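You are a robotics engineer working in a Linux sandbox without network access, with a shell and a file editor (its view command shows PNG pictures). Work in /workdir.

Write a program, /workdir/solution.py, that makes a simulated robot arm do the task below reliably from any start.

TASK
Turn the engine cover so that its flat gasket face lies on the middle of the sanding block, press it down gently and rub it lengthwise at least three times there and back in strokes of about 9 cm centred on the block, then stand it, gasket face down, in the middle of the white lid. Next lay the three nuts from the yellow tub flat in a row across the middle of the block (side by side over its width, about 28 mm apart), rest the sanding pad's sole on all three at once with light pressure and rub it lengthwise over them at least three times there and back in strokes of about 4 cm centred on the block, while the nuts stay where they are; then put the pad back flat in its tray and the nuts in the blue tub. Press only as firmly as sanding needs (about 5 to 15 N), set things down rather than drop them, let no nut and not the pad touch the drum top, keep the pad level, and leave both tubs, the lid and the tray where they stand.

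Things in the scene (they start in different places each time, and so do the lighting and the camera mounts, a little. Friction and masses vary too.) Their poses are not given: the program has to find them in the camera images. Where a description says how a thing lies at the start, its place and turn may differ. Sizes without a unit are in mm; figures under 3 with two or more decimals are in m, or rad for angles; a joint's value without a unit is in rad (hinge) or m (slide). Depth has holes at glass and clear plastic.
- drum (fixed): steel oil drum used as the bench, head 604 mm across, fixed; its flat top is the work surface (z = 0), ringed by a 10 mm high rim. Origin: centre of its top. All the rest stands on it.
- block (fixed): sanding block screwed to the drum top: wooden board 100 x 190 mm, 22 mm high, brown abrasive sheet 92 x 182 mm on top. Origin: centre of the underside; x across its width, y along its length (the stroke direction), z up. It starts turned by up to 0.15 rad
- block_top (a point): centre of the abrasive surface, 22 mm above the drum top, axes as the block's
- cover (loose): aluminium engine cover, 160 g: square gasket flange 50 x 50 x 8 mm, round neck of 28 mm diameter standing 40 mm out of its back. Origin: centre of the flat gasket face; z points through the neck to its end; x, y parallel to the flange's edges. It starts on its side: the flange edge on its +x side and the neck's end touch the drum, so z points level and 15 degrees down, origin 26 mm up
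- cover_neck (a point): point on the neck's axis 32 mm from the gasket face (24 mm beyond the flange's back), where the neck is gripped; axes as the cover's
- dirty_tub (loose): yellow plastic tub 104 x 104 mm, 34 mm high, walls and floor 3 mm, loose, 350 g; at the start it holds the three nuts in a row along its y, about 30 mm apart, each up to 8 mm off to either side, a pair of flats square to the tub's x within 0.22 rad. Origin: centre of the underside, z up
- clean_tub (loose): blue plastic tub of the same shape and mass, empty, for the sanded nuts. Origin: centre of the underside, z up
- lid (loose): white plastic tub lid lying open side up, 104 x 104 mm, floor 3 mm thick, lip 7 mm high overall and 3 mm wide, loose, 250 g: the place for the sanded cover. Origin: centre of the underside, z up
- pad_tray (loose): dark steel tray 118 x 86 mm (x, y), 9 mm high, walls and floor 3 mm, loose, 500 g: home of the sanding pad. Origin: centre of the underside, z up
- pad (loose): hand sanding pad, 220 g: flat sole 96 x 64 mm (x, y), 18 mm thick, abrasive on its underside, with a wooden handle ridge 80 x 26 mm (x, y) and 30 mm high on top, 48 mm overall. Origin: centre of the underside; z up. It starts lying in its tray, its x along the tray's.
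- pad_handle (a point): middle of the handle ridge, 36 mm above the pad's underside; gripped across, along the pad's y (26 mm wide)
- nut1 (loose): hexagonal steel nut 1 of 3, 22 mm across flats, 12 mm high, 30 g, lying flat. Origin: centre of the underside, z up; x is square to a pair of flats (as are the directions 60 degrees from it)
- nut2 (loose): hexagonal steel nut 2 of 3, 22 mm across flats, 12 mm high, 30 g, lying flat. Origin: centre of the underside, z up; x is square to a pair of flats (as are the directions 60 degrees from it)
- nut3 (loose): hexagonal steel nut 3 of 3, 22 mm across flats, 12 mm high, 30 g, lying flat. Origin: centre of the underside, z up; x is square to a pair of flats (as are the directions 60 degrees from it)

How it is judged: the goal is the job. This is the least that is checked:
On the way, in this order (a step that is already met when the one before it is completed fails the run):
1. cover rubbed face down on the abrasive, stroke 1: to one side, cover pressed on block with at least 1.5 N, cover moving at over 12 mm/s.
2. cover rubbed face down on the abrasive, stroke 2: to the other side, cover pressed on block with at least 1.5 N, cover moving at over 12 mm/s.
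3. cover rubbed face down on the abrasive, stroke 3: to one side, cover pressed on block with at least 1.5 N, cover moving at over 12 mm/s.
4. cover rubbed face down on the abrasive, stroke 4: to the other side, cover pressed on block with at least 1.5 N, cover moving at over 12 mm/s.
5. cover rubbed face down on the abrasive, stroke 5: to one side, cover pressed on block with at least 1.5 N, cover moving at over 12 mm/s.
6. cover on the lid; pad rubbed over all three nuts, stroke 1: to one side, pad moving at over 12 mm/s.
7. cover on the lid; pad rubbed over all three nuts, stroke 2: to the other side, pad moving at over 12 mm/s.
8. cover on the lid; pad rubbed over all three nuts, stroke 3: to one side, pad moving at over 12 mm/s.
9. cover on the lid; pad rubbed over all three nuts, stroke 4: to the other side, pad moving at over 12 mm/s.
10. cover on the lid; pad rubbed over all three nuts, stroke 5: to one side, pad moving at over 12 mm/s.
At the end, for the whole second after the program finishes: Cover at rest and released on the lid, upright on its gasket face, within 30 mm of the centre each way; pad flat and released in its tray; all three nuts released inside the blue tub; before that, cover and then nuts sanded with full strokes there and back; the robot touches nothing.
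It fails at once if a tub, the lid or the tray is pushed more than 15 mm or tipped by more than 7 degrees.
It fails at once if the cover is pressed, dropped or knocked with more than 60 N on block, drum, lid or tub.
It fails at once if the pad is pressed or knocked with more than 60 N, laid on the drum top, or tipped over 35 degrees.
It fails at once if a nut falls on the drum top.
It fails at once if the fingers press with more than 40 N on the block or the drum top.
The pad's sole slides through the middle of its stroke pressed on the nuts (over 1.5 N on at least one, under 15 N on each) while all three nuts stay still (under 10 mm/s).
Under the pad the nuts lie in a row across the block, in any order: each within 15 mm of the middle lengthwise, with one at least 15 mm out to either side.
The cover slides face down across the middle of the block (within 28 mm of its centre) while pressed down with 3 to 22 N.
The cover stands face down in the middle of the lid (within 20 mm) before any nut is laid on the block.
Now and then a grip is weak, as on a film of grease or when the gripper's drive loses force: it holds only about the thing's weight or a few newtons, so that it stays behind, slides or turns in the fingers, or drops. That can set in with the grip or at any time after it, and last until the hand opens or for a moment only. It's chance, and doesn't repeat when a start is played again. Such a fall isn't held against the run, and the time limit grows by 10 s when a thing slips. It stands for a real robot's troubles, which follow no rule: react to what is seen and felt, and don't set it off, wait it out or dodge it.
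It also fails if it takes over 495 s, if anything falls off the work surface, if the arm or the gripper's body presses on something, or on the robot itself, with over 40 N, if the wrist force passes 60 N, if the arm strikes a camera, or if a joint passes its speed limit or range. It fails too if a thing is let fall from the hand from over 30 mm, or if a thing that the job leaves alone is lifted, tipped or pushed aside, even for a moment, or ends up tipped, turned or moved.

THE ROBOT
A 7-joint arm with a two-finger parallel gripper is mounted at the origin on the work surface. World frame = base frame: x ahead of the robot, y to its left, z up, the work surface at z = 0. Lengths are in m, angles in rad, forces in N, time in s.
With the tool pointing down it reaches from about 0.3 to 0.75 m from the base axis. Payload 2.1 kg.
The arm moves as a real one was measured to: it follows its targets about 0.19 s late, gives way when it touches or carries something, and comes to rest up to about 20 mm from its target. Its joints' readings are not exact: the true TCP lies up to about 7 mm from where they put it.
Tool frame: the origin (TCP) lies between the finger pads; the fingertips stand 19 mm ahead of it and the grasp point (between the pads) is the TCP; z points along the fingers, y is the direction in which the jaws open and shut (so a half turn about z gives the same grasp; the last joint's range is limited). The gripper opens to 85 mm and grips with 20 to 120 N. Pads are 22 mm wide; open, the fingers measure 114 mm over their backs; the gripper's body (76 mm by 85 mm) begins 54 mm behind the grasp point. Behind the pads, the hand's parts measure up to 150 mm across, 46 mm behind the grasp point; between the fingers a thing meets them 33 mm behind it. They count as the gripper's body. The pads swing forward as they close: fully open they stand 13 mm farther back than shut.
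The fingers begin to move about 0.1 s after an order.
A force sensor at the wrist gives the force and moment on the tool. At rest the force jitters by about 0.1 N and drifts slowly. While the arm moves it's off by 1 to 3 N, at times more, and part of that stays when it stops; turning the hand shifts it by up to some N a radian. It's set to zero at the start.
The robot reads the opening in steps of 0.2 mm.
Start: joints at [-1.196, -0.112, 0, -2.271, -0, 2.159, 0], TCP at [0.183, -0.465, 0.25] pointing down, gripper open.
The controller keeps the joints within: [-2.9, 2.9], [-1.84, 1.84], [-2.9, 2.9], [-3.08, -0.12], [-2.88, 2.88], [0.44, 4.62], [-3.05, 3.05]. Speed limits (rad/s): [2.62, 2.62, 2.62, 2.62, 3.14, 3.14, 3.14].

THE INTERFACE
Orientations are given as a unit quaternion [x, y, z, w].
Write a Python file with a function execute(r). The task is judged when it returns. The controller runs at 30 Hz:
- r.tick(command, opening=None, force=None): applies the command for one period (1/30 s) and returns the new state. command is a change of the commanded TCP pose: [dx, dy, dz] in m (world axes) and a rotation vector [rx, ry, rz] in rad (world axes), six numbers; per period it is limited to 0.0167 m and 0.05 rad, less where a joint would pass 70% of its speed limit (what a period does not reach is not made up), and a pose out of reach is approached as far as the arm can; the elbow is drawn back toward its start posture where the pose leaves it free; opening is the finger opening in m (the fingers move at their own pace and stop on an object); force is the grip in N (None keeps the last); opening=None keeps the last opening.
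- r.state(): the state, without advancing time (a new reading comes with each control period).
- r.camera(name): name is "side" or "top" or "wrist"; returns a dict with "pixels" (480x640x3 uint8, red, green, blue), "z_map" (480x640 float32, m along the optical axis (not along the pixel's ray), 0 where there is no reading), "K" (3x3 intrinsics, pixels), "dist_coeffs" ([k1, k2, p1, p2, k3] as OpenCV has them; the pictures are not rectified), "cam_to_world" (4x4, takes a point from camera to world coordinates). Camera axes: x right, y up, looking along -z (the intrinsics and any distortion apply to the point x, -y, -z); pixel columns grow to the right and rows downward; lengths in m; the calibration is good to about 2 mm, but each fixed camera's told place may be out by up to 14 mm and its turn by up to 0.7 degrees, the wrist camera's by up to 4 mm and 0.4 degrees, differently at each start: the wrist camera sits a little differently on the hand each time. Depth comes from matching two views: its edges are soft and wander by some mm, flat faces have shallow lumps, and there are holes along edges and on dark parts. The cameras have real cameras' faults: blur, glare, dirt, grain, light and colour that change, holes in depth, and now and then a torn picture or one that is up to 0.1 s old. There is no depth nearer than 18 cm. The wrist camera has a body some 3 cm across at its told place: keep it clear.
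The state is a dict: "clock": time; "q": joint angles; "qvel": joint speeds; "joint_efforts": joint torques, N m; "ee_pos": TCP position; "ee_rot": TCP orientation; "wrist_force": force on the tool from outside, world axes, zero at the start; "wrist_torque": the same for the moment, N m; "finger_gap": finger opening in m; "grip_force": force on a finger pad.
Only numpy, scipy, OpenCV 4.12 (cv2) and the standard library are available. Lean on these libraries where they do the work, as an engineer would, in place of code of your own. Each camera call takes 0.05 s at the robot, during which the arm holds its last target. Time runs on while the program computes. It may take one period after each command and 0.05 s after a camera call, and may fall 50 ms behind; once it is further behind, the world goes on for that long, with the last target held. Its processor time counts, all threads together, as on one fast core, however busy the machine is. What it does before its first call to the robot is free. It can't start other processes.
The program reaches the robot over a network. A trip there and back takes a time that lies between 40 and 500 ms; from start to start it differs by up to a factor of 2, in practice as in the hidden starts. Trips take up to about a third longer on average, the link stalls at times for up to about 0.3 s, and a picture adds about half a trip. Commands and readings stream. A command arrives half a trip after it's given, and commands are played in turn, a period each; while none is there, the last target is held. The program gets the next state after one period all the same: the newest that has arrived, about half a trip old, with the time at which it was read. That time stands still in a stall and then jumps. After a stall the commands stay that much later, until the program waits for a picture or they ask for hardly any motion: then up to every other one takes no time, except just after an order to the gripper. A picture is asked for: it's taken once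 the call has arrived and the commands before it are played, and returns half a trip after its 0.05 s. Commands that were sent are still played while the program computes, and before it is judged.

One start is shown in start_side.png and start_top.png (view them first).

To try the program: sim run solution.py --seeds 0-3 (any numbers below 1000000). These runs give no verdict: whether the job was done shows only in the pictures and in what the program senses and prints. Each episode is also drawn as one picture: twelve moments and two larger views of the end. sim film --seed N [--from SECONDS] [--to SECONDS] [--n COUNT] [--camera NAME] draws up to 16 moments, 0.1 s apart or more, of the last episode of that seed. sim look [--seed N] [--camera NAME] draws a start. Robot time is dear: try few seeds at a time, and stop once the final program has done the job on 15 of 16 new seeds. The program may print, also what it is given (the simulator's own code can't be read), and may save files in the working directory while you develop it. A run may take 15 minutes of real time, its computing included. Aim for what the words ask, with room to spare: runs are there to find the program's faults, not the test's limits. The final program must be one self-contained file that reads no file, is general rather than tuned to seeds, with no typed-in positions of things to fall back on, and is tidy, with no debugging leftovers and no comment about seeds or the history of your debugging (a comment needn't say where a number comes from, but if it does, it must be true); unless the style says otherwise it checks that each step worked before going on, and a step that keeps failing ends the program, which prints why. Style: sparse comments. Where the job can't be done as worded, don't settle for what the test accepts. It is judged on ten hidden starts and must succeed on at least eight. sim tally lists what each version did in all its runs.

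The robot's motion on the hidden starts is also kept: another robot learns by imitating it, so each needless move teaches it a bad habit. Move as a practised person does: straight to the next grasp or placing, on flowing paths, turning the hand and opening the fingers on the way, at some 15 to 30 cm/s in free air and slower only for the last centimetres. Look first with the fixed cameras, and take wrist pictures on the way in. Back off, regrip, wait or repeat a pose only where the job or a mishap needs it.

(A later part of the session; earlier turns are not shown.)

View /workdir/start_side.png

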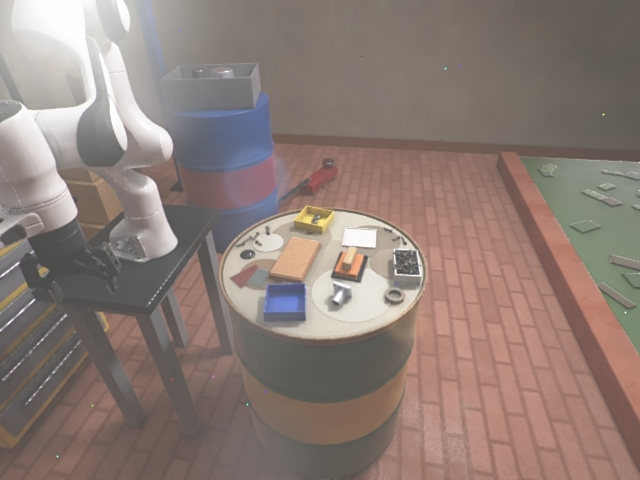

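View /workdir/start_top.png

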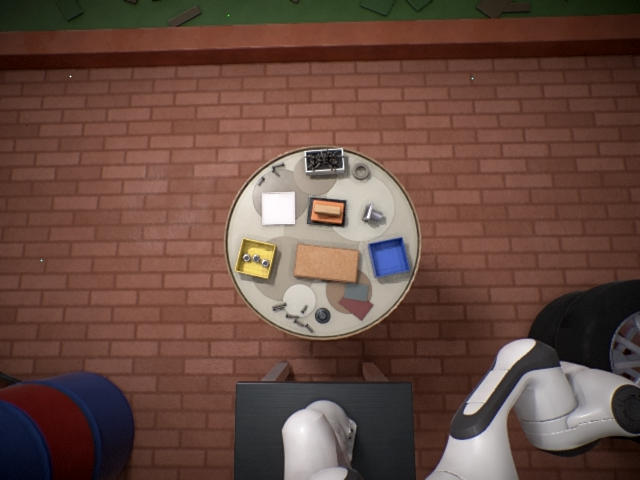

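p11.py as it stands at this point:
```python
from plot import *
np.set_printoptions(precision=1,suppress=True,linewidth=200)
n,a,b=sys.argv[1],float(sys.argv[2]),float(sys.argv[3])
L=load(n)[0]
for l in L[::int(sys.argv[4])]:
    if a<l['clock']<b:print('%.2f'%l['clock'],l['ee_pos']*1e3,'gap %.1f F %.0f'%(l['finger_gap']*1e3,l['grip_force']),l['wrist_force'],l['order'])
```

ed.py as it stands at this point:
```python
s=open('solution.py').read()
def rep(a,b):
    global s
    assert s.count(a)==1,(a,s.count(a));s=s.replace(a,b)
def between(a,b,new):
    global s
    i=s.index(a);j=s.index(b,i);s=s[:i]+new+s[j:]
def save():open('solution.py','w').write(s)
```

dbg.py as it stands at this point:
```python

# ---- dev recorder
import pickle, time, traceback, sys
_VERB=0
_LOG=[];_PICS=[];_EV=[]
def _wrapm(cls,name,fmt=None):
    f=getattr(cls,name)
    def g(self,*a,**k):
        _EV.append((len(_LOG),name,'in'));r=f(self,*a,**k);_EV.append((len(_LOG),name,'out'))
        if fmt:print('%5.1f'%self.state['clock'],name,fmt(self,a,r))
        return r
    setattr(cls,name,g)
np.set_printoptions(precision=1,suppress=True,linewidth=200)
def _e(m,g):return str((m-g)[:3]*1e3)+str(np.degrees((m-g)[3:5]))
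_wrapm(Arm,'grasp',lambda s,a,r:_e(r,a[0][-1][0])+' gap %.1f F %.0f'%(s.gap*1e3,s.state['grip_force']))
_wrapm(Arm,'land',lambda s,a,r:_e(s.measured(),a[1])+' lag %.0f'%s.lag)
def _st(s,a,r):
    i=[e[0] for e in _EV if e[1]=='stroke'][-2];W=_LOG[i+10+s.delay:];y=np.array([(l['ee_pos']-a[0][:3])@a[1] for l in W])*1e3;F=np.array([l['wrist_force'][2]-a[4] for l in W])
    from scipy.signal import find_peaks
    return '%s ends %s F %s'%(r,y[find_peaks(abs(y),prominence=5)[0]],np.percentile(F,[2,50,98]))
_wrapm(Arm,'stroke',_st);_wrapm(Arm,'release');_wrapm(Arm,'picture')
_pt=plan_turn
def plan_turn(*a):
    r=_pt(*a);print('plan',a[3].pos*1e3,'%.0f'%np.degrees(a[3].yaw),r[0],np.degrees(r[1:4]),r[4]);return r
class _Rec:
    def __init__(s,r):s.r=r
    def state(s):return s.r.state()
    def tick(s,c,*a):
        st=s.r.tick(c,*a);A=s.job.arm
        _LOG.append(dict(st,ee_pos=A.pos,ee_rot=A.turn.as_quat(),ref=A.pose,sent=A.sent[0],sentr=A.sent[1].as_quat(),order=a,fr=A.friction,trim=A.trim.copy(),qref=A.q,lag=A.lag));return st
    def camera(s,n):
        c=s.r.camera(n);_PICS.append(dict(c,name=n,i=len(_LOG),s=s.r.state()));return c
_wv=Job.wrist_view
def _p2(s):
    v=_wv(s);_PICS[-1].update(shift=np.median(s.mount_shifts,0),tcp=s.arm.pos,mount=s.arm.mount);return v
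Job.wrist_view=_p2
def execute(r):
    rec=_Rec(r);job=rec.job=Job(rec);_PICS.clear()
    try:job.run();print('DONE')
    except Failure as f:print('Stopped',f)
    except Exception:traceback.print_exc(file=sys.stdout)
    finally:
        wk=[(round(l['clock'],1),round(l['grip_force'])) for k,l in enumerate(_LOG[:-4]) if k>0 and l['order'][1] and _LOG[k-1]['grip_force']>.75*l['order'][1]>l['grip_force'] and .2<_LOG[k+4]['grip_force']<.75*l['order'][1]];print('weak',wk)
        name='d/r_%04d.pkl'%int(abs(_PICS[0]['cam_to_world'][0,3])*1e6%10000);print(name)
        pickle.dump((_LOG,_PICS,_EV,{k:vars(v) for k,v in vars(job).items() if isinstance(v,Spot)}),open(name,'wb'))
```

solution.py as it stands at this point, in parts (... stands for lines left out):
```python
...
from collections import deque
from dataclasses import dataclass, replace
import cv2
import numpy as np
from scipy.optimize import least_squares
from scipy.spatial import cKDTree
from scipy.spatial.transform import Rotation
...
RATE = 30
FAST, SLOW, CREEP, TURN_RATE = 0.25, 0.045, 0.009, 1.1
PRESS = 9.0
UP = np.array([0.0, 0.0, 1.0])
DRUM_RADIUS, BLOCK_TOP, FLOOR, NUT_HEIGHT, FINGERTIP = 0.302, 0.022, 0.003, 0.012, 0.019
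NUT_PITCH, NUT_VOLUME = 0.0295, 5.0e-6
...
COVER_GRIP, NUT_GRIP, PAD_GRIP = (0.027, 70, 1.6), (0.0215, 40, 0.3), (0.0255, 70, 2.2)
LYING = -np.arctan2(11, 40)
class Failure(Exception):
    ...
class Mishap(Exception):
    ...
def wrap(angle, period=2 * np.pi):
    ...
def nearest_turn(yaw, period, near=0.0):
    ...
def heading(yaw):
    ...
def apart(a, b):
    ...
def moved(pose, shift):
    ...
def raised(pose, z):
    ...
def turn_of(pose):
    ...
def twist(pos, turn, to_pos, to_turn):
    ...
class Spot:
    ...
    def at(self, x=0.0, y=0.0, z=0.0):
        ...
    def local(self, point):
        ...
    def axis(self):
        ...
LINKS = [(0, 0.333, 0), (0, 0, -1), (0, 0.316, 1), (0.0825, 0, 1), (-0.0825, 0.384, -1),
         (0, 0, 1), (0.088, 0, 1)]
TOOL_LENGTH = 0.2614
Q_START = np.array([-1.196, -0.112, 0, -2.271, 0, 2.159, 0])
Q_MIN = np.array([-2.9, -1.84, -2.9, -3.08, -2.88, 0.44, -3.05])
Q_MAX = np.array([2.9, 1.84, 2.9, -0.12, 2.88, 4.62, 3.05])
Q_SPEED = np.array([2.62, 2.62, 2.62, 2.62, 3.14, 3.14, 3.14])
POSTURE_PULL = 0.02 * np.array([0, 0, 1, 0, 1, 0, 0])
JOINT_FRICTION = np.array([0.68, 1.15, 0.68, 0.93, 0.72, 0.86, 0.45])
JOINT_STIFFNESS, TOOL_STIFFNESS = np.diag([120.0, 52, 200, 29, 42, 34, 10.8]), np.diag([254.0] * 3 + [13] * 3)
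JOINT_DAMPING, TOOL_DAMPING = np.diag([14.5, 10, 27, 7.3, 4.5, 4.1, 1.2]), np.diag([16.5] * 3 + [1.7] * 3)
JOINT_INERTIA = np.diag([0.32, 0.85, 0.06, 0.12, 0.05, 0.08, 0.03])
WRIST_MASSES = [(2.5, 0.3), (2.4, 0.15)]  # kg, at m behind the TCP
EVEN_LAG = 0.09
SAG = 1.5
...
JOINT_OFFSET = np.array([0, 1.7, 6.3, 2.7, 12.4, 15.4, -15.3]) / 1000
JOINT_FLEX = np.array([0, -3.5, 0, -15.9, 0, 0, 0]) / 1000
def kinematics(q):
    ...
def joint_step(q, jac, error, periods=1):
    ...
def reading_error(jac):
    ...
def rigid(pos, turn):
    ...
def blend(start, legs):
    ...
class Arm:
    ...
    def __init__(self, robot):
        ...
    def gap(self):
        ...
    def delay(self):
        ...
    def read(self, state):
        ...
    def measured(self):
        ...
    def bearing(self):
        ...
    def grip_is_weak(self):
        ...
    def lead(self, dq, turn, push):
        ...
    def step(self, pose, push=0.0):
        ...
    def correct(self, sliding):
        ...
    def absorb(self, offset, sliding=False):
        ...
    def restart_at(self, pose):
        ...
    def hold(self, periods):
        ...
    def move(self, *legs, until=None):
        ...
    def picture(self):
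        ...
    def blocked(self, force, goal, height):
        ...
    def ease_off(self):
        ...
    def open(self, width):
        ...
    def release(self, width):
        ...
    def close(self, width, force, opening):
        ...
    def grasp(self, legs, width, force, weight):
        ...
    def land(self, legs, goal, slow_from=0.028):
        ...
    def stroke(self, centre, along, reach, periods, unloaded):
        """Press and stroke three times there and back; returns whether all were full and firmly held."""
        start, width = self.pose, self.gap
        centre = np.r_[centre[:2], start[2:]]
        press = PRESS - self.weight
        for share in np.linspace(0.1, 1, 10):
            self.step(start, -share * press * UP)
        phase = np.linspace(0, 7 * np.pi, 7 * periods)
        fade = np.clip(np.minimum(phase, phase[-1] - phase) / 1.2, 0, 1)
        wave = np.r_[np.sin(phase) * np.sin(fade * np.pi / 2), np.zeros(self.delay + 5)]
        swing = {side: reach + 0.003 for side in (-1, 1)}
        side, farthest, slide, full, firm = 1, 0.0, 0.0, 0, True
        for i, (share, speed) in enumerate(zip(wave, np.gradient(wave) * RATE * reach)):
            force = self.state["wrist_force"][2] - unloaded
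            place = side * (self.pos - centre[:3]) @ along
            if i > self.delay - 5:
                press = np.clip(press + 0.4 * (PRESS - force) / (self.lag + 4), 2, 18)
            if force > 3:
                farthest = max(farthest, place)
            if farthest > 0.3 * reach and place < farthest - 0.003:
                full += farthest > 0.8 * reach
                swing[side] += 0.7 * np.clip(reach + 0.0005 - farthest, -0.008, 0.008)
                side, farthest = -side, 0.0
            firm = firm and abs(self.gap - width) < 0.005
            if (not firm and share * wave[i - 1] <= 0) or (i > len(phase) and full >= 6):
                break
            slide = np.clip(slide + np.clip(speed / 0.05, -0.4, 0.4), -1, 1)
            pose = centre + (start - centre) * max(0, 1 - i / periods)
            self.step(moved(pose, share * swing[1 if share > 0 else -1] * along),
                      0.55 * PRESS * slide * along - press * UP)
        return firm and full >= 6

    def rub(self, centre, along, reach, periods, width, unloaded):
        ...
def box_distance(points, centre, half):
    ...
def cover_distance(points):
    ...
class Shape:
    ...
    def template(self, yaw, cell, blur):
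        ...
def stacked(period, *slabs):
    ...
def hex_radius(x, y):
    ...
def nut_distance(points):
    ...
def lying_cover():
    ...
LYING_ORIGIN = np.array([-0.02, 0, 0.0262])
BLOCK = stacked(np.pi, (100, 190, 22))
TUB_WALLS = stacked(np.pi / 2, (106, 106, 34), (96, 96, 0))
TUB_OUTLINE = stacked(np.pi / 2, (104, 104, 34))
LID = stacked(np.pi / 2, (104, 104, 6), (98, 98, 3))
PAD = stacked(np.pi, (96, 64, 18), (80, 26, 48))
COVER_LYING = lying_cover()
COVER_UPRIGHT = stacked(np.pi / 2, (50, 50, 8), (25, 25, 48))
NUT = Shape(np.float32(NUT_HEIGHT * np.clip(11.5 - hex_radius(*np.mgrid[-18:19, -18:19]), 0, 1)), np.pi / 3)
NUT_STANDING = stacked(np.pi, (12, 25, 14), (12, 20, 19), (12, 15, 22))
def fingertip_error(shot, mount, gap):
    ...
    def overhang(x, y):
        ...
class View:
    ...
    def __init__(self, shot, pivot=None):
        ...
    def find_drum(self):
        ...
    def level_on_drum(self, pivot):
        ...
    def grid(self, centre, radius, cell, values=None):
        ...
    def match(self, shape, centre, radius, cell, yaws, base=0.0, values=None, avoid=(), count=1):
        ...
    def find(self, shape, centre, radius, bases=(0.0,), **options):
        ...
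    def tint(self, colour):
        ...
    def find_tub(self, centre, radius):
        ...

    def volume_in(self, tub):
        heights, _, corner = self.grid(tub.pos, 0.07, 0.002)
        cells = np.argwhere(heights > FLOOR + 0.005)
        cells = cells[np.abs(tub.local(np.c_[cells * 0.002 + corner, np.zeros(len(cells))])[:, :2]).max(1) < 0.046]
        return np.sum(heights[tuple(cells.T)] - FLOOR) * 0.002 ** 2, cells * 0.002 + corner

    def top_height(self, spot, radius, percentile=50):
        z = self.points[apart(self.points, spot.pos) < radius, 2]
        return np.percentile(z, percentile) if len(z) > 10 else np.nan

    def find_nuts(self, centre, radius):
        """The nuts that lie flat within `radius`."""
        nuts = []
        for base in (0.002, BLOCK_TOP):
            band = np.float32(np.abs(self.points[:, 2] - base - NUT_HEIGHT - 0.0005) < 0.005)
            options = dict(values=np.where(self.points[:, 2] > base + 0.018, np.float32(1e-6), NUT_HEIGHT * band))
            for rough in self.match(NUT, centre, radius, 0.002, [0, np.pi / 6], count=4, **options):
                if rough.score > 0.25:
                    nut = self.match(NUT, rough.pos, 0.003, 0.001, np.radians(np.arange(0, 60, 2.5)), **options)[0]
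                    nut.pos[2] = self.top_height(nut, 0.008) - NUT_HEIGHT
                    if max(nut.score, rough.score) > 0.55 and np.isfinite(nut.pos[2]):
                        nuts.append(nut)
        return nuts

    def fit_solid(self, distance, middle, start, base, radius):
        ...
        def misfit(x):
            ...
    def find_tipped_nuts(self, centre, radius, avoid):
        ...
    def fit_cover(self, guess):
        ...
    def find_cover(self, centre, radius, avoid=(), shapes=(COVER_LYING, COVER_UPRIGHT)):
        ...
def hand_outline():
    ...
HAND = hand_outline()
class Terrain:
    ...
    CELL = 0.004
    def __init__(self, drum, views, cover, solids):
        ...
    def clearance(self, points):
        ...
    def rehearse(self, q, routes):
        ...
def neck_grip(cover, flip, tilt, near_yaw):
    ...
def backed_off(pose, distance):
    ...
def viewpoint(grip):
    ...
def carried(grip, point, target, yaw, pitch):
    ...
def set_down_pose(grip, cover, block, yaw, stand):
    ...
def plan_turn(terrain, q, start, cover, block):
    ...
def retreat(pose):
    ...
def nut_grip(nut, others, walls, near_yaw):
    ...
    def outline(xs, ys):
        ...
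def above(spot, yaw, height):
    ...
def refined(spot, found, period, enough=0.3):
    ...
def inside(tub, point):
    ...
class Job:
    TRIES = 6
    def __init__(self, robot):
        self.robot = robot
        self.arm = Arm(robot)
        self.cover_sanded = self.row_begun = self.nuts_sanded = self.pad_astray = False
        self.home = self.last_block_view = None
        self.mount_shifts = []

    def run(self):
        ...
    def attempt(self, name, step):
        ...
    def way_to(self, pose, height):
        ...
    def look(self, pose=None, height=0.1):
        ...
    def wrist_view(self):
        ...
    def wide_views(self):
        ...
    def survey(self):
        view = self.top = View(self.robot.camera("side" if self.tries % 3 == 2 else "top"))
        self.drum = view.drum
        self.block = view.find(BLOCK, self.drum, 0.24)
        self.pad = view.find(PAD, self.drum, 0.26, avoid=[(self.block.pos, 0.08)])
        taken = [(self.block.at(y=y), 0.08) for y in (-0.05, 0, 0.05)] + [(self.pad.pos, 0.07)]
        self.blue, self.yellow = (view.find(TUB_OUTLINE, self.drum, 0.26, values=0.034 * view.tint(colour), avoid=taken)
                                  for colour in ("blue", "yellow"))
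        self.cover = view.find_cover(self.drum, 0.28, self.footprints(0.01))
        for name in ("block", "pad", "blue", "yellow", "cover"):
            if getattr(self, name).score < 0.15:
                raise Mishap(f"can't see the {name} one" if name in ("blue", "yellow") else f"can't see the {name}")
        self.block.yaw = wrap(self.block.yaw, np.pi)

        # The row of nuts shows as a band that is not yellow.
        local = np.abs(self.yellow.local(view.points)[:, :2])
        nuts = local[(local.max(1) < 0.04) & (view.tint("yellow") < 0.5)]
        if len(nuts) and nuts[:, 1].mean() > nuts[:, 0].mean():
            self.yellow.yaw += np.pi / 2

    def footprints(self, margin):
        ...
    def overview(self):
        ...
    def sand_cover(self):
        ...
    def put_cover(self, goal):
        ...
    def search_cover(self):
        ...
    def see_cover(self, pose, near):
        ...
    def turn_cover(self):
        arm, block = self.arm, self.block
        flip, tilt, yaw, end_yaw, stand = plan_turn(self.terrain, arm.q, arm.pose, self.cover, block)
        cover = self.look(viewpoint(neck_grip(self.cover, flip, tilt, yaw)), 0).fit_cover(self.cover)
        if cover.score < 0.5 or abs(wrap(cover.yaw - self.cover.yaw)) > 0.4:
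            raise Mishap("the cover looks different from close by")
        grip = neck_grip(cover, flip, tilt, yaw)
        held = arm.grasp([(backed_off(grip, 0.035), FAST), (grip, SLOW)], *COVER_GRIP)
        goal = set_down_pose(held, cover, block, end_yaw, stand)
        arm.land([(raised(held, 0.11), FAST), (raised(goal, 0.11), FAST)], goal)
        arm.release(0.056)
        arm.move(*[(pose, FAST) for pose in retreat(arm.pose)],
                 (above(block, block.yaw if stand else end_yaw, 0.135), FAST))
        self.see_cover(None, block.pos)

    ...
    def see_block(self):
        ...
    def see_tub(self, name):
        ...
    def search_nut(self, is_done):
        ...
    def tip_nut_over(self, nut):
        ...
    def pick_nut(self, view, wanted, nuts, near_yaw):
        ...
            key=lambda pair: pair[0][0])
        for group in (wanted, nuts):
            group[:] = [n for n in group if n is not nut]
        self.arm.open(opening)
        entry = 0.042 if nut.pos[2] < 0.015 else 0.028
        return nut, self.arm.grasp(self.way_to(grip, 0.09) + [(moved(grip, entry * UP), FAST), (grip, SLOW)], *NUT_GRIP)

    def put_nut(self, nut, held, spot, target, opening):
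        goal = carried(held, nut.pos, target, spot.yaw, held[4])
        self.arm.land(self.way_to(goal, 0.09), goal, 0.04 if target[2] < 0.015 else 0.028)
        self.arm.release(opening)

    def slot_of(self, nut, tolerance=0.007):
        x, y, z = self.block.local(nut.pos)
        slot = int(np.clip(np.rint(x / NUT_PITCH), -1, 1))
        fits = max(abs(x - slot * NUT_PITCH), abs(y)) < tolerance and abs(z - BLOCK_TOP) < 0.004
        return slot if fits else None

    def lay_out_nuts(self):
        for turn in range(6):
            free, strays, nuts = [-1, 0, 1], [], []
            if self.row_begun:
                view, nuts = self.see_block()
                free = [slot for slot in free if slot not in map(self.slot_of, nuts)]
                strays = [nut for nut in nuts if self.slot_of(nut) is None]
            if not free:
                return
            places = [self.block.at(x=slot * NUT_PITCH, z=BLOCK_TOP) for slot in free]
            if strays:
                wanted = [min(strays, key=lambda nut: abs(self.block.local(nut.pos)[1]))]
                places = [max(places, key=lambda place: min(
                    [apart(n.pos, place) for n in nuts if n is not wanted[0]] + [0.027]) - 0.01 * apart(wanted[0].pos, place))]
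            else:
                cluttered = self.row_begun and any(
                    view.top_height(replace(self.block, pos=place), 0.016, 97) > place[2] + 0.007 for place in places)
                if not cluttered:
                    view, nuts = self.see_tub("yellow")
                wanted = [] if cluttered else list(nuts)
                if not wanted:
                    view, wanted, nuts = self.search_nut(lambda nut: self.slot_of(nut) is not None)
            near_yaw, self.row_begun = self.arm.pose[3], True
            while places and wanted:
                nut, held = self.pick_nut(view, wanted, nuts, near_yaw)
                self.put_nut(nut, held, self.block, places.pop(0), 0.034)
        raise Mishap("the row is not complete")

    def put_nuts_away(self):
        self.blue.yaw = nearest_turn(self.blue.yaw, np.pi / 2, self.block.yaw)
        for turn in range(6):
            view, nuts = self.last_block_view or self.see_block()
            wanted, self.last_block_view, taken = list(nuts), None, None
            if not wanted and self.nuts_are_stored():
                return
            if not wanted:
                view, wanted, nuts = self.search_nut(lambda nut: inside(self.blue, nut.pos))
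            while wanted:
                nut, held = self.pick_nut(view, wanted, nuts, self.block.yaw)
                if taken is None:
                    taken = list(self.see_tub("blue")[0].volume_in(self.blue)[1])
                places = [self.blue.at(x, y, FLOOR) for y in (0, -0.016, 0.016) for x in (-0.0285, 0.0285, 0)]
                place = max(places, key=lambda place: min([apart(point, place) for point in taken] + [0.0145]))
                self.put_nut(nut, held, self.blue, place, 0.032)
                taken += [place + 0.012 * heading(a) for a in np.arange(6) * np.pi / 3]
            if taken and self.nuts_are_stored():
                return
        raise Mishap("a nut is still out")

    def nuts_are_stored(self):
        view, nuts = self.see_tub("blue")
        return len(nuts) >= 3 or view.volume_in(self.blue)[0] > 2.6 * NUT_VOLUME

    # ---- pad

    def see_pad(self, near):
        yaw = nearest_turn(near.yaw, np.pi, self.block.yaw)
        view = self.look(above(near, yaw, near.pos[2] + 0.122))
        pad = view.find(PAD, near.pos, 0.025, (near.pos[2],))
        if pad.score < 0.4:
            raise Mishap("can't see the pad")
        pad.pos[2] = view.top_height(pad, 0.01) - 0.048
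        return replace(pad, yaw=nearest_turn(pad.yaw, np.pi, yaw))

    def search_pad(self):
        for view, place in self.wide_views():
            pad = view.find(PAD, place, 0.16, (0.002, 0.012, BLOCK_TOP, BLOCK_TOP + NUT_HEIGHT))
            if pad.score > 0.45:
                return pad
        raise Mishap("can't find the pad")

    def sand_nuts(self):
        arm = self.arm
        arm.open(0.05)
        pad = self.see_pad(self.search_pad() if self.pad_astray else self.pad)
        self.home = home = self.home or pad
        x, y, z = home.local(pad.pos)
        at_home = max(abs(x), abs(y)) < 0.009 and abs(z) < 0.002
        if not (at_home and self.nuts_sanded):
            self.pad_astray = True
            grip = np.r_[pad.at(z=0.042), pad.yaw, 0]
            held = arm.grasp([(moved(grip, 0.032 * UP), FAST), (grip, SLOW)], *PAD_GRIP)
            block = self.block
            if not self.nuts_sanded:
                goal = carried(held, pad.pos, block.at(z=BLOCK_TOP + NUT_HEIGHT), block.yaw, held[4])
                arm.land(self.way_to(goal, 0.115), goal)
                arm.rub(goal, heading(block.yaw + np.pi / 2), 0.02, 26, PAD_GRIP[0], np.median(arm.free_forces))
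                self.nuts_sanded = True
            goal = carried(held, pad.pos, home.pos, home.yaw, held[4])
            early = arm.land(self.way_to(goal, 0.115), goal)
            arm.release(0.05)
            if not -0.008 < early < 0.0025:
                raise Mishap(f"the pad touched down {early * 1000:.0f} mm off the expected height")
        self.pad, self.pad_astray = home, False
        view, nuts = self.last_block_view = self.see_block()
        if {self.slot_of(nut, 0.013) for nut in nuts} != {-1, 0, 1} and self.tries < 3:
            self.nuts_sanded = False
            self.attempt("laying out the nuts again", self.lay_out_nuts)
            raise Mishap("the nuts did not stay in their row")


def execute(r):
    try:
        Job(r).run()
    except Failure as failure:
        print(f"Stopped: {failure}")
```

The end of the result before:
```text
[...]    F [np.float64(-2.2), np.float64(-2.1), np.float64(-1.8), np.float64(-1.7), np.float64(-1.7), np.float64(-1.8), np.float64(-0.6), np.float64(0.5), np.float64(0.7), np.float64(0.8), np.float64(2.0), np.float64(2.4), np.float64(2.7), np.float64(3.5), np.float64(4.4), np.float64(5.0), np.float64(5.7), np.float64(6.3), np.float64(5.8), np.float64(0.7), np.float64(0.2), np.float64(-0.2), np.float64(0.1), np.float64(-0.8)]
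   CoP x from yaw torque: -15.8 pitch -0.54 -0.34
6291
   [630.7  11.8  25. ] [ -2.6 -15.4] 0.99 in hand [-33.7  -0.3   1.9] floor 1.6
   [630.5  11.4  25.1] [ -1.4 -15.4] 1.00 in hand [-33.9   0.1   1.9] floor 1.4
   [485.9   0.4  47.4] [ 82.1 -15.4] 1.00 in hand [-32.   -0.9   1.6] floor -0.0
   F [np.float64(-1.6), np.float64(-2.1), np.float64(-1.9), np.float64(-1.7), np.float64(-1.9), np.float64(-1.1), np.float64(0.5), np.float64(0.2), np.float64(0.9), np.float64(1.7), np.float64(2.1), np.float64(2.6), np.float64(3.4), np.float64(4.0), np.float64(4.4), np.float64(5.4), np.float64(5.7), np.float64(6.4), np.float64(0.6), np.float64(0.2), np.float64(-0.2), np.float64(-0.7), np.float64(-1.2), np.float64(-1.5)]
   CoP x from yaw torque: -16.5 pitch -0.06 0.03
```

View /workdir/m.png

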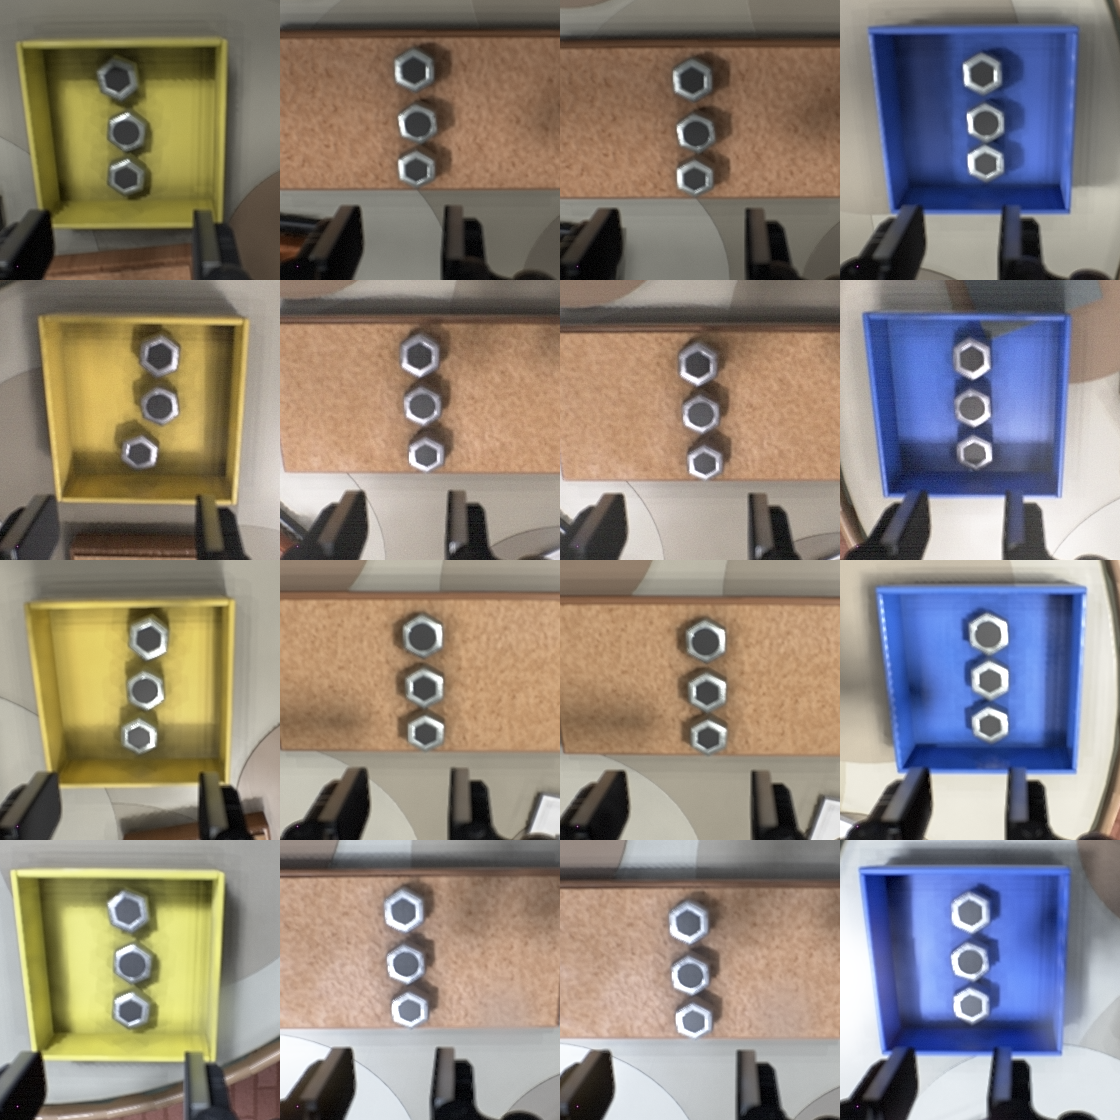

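```bash
cd /workdir; sim film --seed 12 --from 11.6 --to 13.8 --n 8 --camera wrist; sim film --seed 12 --from 15.8 --to 18.0 --n 8 --camera wrist; sim film --seed 12 --from 17 --to 17.1 --n 1 --camera side;  python3 -c "
import cv2,numpy as np,glob
f=sorted(glob.glob('pics/part_*_12.png'),key=lambda s:int(s.split('_')[1]));a=[cv2.imread(x) for x in f];print([x.shape for x in a])
t=[cv2.resize(i[y*225+115:y*225+225,x*300+70:x*300+180],(330,330),interpolation=cv2.INTER_CUBIC) for i in a[:2] for y in (0,1) for x in range(4)]
for i in t:i[::55]=(0,0,255)
cv2.imwrite('m.png',np.vstack([np.hstack(t[k:k+4]) for k in range(0,16,4)]))"; python3 p11.py 9855 12 13.9 3
```

View /workdir/m.png

```text
picture: /workdir/pics/part_6_12.png
picture: /workdir/pics/part_7_12.png
picture: /workdir/pics/part_8_12.png
[(900, 1200, 3), (900, 1200, 3), (450, 1200, 3)]
12.07 [648.    1.8  25.4] gap 53.5 F 0 [ 0.7 -0.6  0.3] (0.0, 70)
12.18 [648.2   1.4  25.3] gap 39.1 F 0 [ 0.4 -0.5 -0.1] (0.0, 70)
12.18 [648.2   1.2  25.2] gap 37.7 F 0 [ 0.5 -0.5  0. ] (0.0, 70)
12.25 [648.2   1.2  25.1] gap 27.7 F 5 [-0.2 -1.4  0.6] (0.0, 70)
12.35 [648.5   1.3  25.6] gap 25.7 F 69 [-0.3 -0.2  0.2] (0.0, 70)
12.59 [648.6   1.3  25.5] gap 25.7 F 70 [-0.8 -0.1  0.5] (0.0, 70)
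12.69 [648.7   1.3  25.5] gap 25.7 F 70 [-0.8 -0.3  0.5] (0.0, 70)
12.76 [648.8   1.3  25.5] gap 25.7 F 70 [-0.8 -0.3  0.7] (0.0, 70)
12.86 [648.9   1.2  25.5] gap 25.7 F 70 [-0.7 -0.4  0.4] (0.0, 70)
12.98 [648.9   1.2  25.5] gap 25.7 F 70 [-0.4 -0.1  0.5] (0.0, 70)
13.08 [649.    1.2  25.5] gap 25.7 F 70 [-0.7 -0.4  0.2] (0.0, 70)
13.18 [649.1   1.2  25.5] gap 25.7 F 70 [-0.6 -0.2  0.3] (0.0, 70)
13.28 [649.1   1.2  25.5] gap 25.7 F 69 [ 0.  -0.5 -1.1] (0.0, 70)
13.38 [649.4   1.2  26.1] gap 25.7 F 69 [-0.1 -0.4 -2.6] (0.0, 70)
13.48 [651.1   1.2  30.1] gap 25.7 F 69 [ 0.1 -0.9 -3.1] (0.0, 70)
13.58 [652.8   1.4  38.5] gap 25.7 F 69 [ 1.5 -0.7 -3.4] (0.0, 70)
13.68 [653.9   1.5  51.9] gap 25.7 F 69 [-0.7 -1.  -2.6] (0.0, 70)
13.72 [654.    0.7  64.7] gap 25.7 F 69 [-0.6 -1.9 -1.5] (0.0, 70)
13.79 [653.8   0.1  70.6] gap 25.7 F 69 [-0.6 -1.6 -1.1] (0.0, 70)
13.89 [652.   -1.9  87. ] gap 25.7 F 69 [-0.1 -0.8  0.3] (0.0, 70)
```

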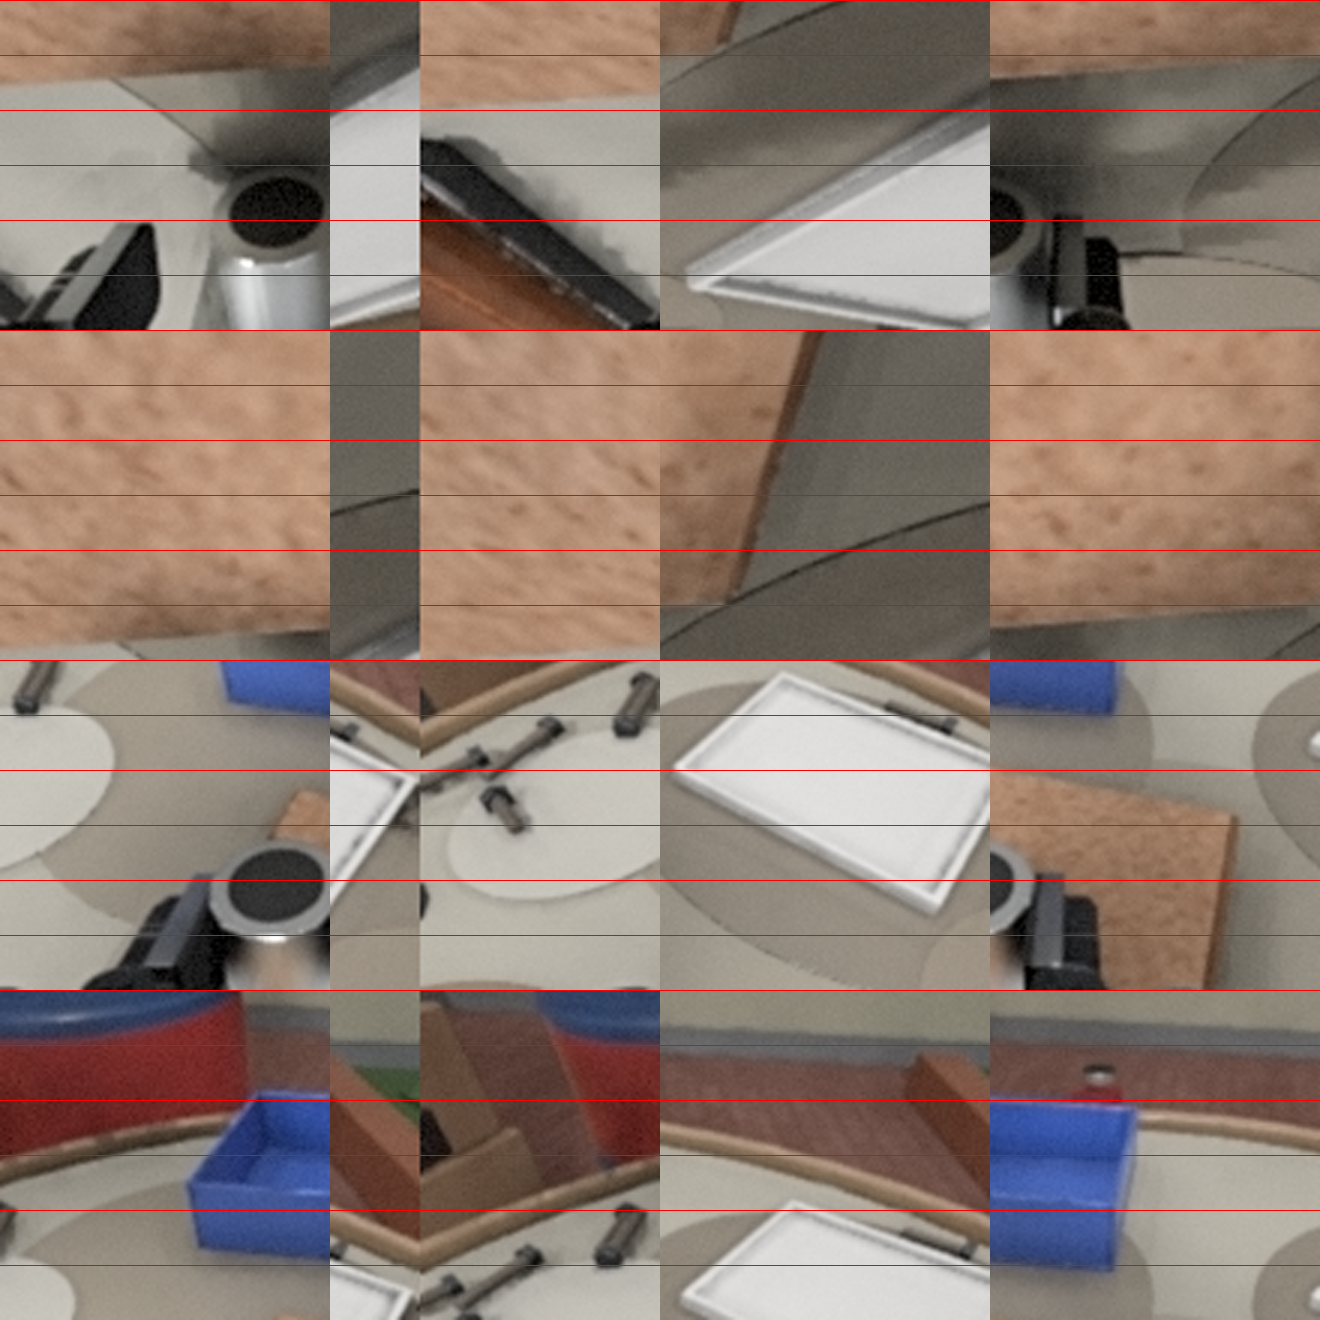

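View /workdir/pics/part_7_12.png

View /workdir/pics/part_6_12.png

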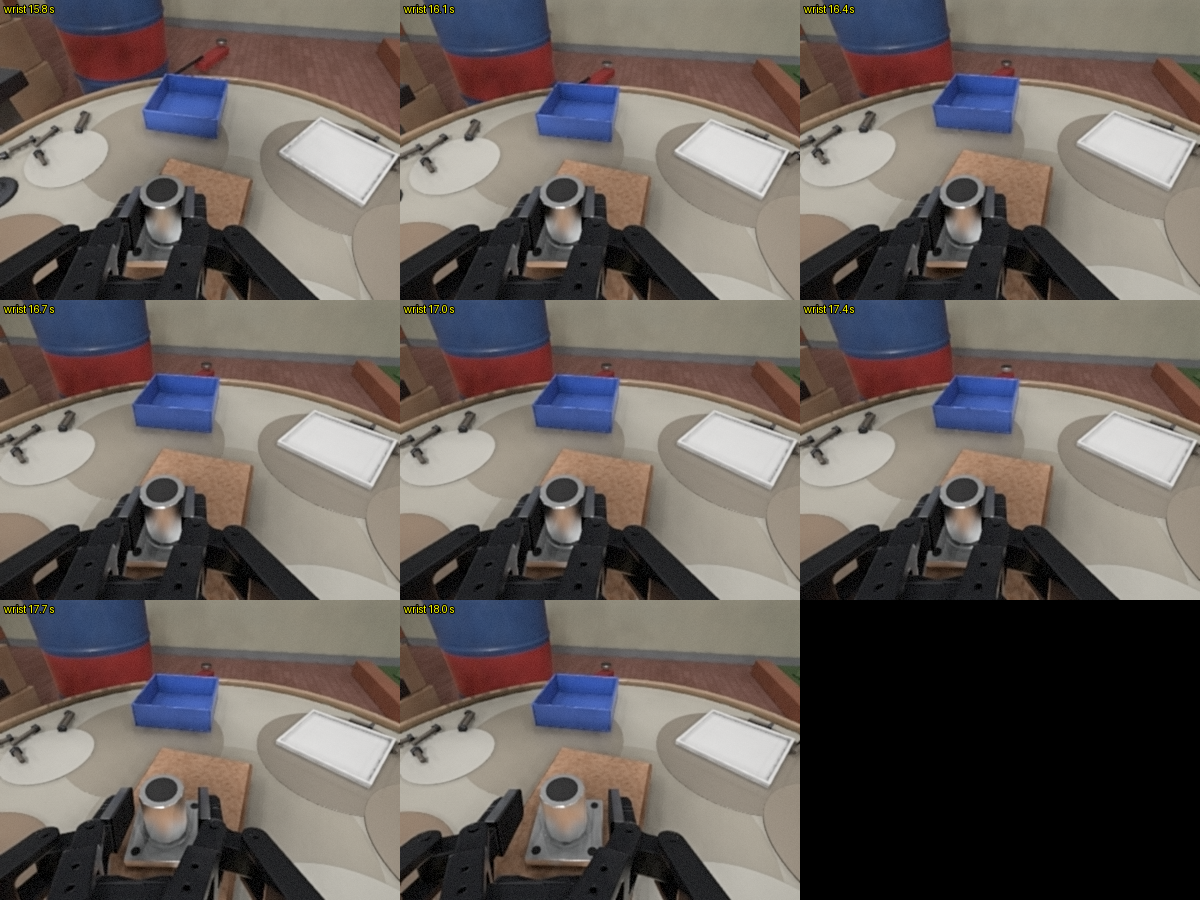

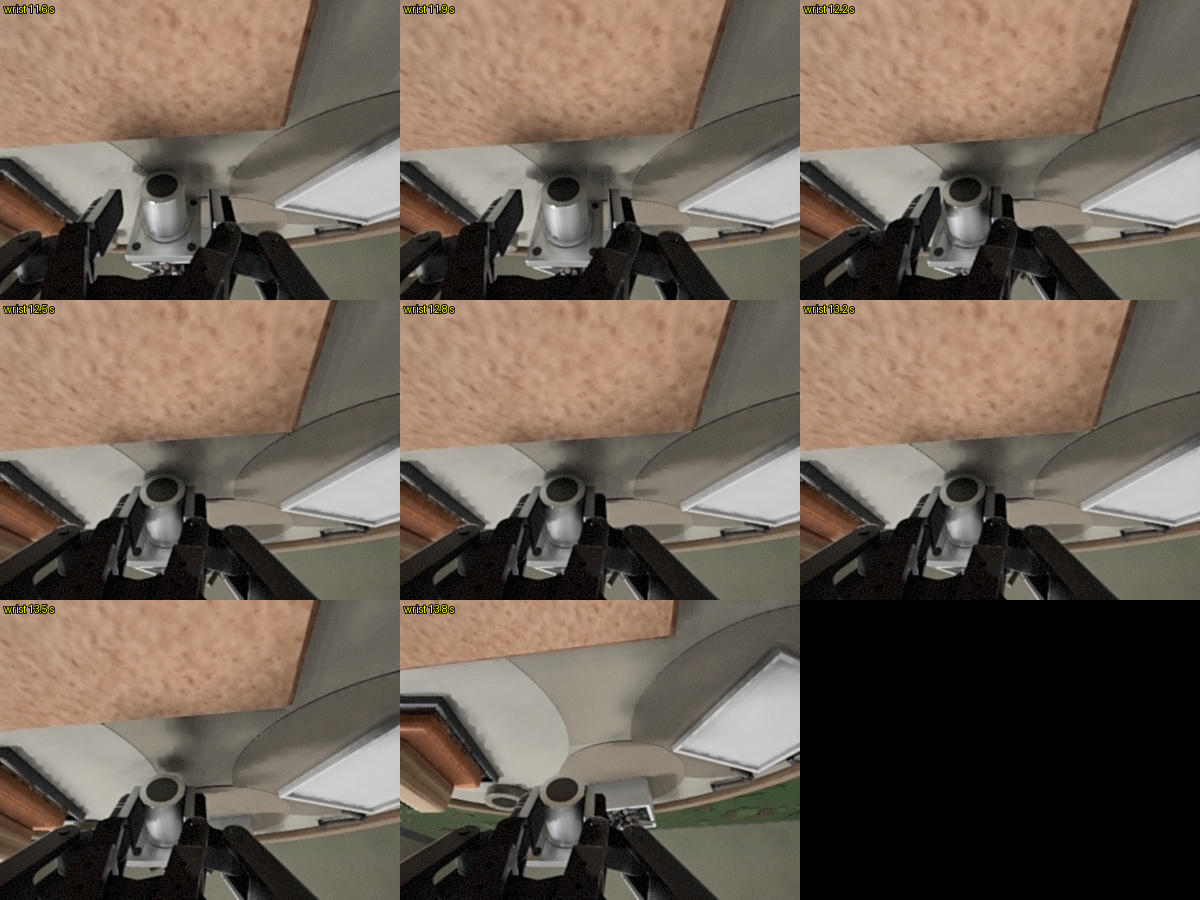

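```bash
cd /workdir; python3 - <<'E'
import ed
from ed import rep,between
rep("(raised(goal, 0.11), FAST)], goal)","(raised(goal, 0.11), FAST)], moved(goal, 0.003 * stand * UP))")
rep('''        start, width = self.pose, self.gap
''','''        start, width, twist_at_rest = self.pose, self.gap, self.state["wrist_torque"][2]
''')
rep('''        side, farthest, slide, full, firm = 1, 0.0, 0.0, 0, True
''','''        side, farthest, slide, lean, full, firm = 1, 0.0, 0.0, 0.0, 0, True
''')
rep('''                farthest = max(farthest, place)
''','''                farthest = max(farthest, place)
            drag = self.state["wrist_force"] @ along
            if abs(drag) > 2.5 and i > self.delay:
                # The drag acts where the load is: its twist about the vertical shows which edge bears more.
                off_centre = (self.state["wrist_torque"][2] - twist_at_rest) / drag
                lean -= 0.005 * np.clip(off_centre, -0.03, 0.03)
''')
rep("pose = centre + (start - centre) * max(0, 1 - i / periods)\n","pose = centre + (start - centre) * max(0, 1 - i / periods) + [0, 0, 0, 0, lean]\n")
rep('''if getattr(self, name).score < 0.15:
                raise Mishap(f"can't see the {name} one" if name in ("blue", "yellow") else f"can't see the {name}")''',
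'''if getattr(self, name).score < 0.45 - 0.06 * self.tries:
                raise Mishap(f"can't see the {name}" + " tub" * (name in ("blue", "yellow")))''')
between("    def lay_out_nuts","    def put_nuts_away",'''    def lay_out_nuts(self):
        # The block is known to be as it was left if the hand has been no further than the yellow tub.
        row_known = not self.tries or inside(self.yellow, self.arm.last_held)
        for _ in range(6):
            nuts, crowded = [], False
            if not (row_known and self.free_slots):
                view, nuts = self.see_block()
                self.free_slots = [slot for slot in (-1, 0, 1) if slot not in map(self.slot_of, nuts)]
                if not self.free_slots:
                    return
                crowded = any(view.top_height(self.row_place(slot), 0.013, 97) > BLOCK_TOP + 0.007
                              for slot in self.free_slots)
            row_known = False
            wanted = sorted((nut for nut in nuts if self.slot_of(nut) is None),
                            key=lambda nut: abs(self.block.local(nut.pos)[1]))[:1]
            if wanted:
                others = [nut for nut in nuts if nut is not wanted[0]]
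                self.free_slots.sort(key=lambda slot: 0.01 * apart(wanted[0].pos, self.row_place(slot)) - min(
                    [apart(nut.pos, self.row_place(slot)) for nut in others] + [0.027]))
            elif not crowded:
                view, nuts = self.see_tub("yellow")
                wanted = list(nuts)
            if not wanted:
                view, wanted, nuts = self.search_nut(lambda nut: self.slot_of(nut) is not None)
            near_yaw = self.arm.pose[3]
            while self.free_slots and wanted:
                nut, held = self.pick_nut(view, wanted, nuts, near_yaw)
                self.put_nut(nut, held, self.block.yaw, self.row_place(self.free_slots[0]), 0.034)
                self.free_slots.pop(0)
        raise Mishap("the row is not complete")

''')
rep("    def slot_of(",'''    def row_place(self, slot):
        return self.block.at(x=slot * NUT_PITCH, z=BLOCK_TOP)

    def slot_of(''')
rep("def put_nut(self, nut, held, spot, target","def put_nut(self, nut, held, yaw, target");rep("target, spot.yaw, held[4])","target, yaw, held[4])");rep("held, self.blue, place","held, self.blue.yaw, place")
rep("def top_height(self, spot, radius","def top_height(self, point, radius");rep("apart(self.points, spot.pos) < radius, 2]","apart(self.points, point) < radius, 2]");rep("self.top_height(nut, 0.008)","self.top_height(nut.pos, 0.008)")
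rep("self.cover_sanded = self.row_begun = ","self.free_slots = [-1, 0, 1]\n        self.cover_sanded = ")
between("    def see_pad(","    def search_pad",'''    def see_pad(self, near):
        """The pad, and the pitch at which it lies."""
        yaw = nearest_turn(near.yaw, np.pi, self.block.yaw)
        view = self.look(above(near, yaw, near.pos[2] + 0.122))
        pad = view.find(PAD, near.pos, 0.025, (near.pos[2],))
        pad.yaw = nearest_turn(pad.yaw, np.pi, yaw)
        back, middle, front = (view.top_height(pad.at(x), 0.008) for x in (-0.025, 0, 0.025))
        if pad.score < 0.4 or np.isnan(back + middle + front):
            raise Mishap("can't see the pad")
        pitch = np.arctan2(back - front, 0.05)
        pad.pos[2] = middle - 0.048
        return pad, pitch if abs(pitch) > 0.035 else 0.0

''')
between("    def sand_nuts(","def execute",'''    def sand_nuts(self):
        arm, block = self.arm, self.block
        arm.open(0.05)
        pad, pitch = self.see_pad(self.search_pad() if self.pad_astray else self.pad)
        self.home = home = self.home or pad
        at_home = np.all(np.abs(home.local(pad.pos)) < [0.01, 0.01, 0.002]) and not pitch
        if not (at_home and self.nuts_sanded):
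            self.pad_astray = True
            grip = np.r_[pad.at(z=0.042), pad.yaw, pitch]
            held = arm.grasp([(moved(grip, 0.032 * UP), FAST), (grip, SLOW)], *PAD_GRIP)
            held[4] -= pitch
            if not self.nuts_sanded:
                goal = carried(held, pad.pos, block.at(z=BLOCK_TOP + NUT_HEIGHT), block.yaw, held[4])
                self.put_pad(goal, 0.004 + 0.002 * self.tries)
                arm.rub(goal, heading(block.yaw + np.pi / 2), 0.02, 26, PAD_GRIP[0], np.median(arm.free_forces))
                self.nuts_sanded = True
            self.put_pad(carried(held, pad.pos, home.pos, home.yaw, held[4]), 0.0025)
            arm.release(0.05)
        self.pad, self.pad_astray = home, False
        _, nuts = self.last_block_view = self.see_block()
        if {self.slot_of(nut, 0.013) for nut in nuts} != {-1, 0, 1}:
            self.nuts_sanded, self.free_slots = False, []
            self.attempt("laying out the nuts again", self.lay_out_nuts)
            raise Mishap("the nuts did not stay in their row")

    def put_pad(self, goal, tolerance):
        early = self.arm.land(self.way_to(goal, 0.115), goal)
        if not -0.009 < early < tolerance:
            self.arm.release(0.05)
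            raise Mishap(f"the pad touched down {early * 1000:.0f} mm off the expected height")


''')
rep("        for turn in range(6):\n            view, nuts = self.last","        for _ in range(6):\n            view, nuts = self.last")
ed.save()
s=open('dbg.py').read()
s=s.replace("return '%s ends %s F %s'%(r,y[find_peaks(abs(y),prominence=5)[0]],np.percentile(F,[2,50,98]))","D=np.array([l['wrist_force']@a[1] for l in W]);Z=np.array([l['wrist_torque'][2] for l in W]);n=len(W)//3\n    return '%s ends %s F %s cop %s lean %.2f'%(r,y[find_peaks(abs(y),prominence=5)[0]],np.percentile(F,[2,50,98]),np.array([np.polyfit(D[k*n:k*n+n],Z[k*n:k*n+n],1)[0]*1e3 for k in range(3)]),np.degrees(W[-1]['ref'][4]-W[0]['ref'][4]))")
s=s.replace("        st=s.r.tick(c,*a);A=s.job.arm","""        A=s.job.arm
        if DROPS and A.holding:
            k=sum(1 for e in _EV if e[1:]==('grasp','out'))
            for d in DROPS:
                if d[0]==k and s.n==0 and d[1](A,s.job):s.n=9;DROPS.remove(d);print('FORCED DROP',k,A.pose[:3]*1e3);break
        if s.n:s.n-=1;a=(.036,a[1])
        st=s.r.tick(c,*a)""").replace("s.r=r\n","s.r=r;s.n=0\n").replace("_VERB=0","DROPS=[]")
open('dbg.py','w').write(s)
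E
cat solution.py dbg.py > dev.py; cat >> dev.py <<'E'
DROPS+=[(1,lambda A,j:A.pose[2]>.1 and apart(A.pose,j.block.pos)<.12),
        (5,lambda A,j:A.pose[2]>.08 and apart(A.pose,j.block.pos)<.09)]
E
sim run dev.py --seeds 17
```

```text
seed 17: ran (153.13 s, 5.53 s of it while the program computed)
  peaks (forces smoothed over 0.04 s; joint_speed as a share of its limit): {'wrist_N': 22.13, 'joint_speed': 0.55}
  printed:
    plan [ 637.7 -204.6   24.6] 121 1 [ 36.  -59.4 -80. ] True
     11.9 grasp [-0.6  1.5 -0.6][ 0.7 -0.1] gap 25.7 F 70
    FORCED DROP 1 [ 563.1 -100.2  110. ]
    15 s, sanding the cover: it slipped out of the fingers
    plan [ 563.2 -117.4   23.3] 116 1 [ 15. -64. -80.] True
     25.0 grasp [ 1.7 -1.   1.1][-0.  -0.2] gap 25.7 F 71
     28.9 land [ 1.1 -1.8  0.4][ 0.5 -0.5] lag 24
     35.9 grasp [-1.5  0.  -0.3][-0.  -0.1] gap 26.4 F 69
     44.3 stroke True ends [ 46.1 -47.7  46.8 -45.7  45.6 -45.7] F [ 7.3  9.1 10.6] cop [-2.2 -1.8 -1.5] lean 0.13
     48.0 land [ 0.1  0.9 -0.7][ 0.2 -0.1] lag 22
     54.7 grasp [-0.4  0.5  1.1][-0.  -0.2] gap 20.4 F 40
     58.5 land [ 0.1 -1.  -0.5][ 0.2 -0.1] lag 25
     63.1 grasp [-0.4  1.2 -0.1][-0.1 -0.4] gap 20.6 F 40
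    FORCED DROP 5 [488.  84.  90.]
    66 s, laying out the nuts: it slipped out of the fingers
     73.9 grasp [-0.3 -0.5  0.5][0. 0.] gap 20.4 F 40
     77.9 land [ 0.2 -0.7 -0.6][ 0.2 -0.1] lag 25
    93 s, laying out the nuts: the fingers closed to 2 mm
    107 s, laying out the nuts: the fingers closed to 2 mm
    122 s, laying out the nuts: the fingers closed to 2 mm
    136 s, laying out the nuts: the fingers closed to 2 mm
    151 s, laying out the nuts: the fingers closed to 2 mm
    Stopped laying out the nuts keeps failing: the fingers closed to 2 mm
    weak []
    d/r_7893.pkl
seed 17 drawn, picture: /workdir/pics/film_22_17.png
1 run
```

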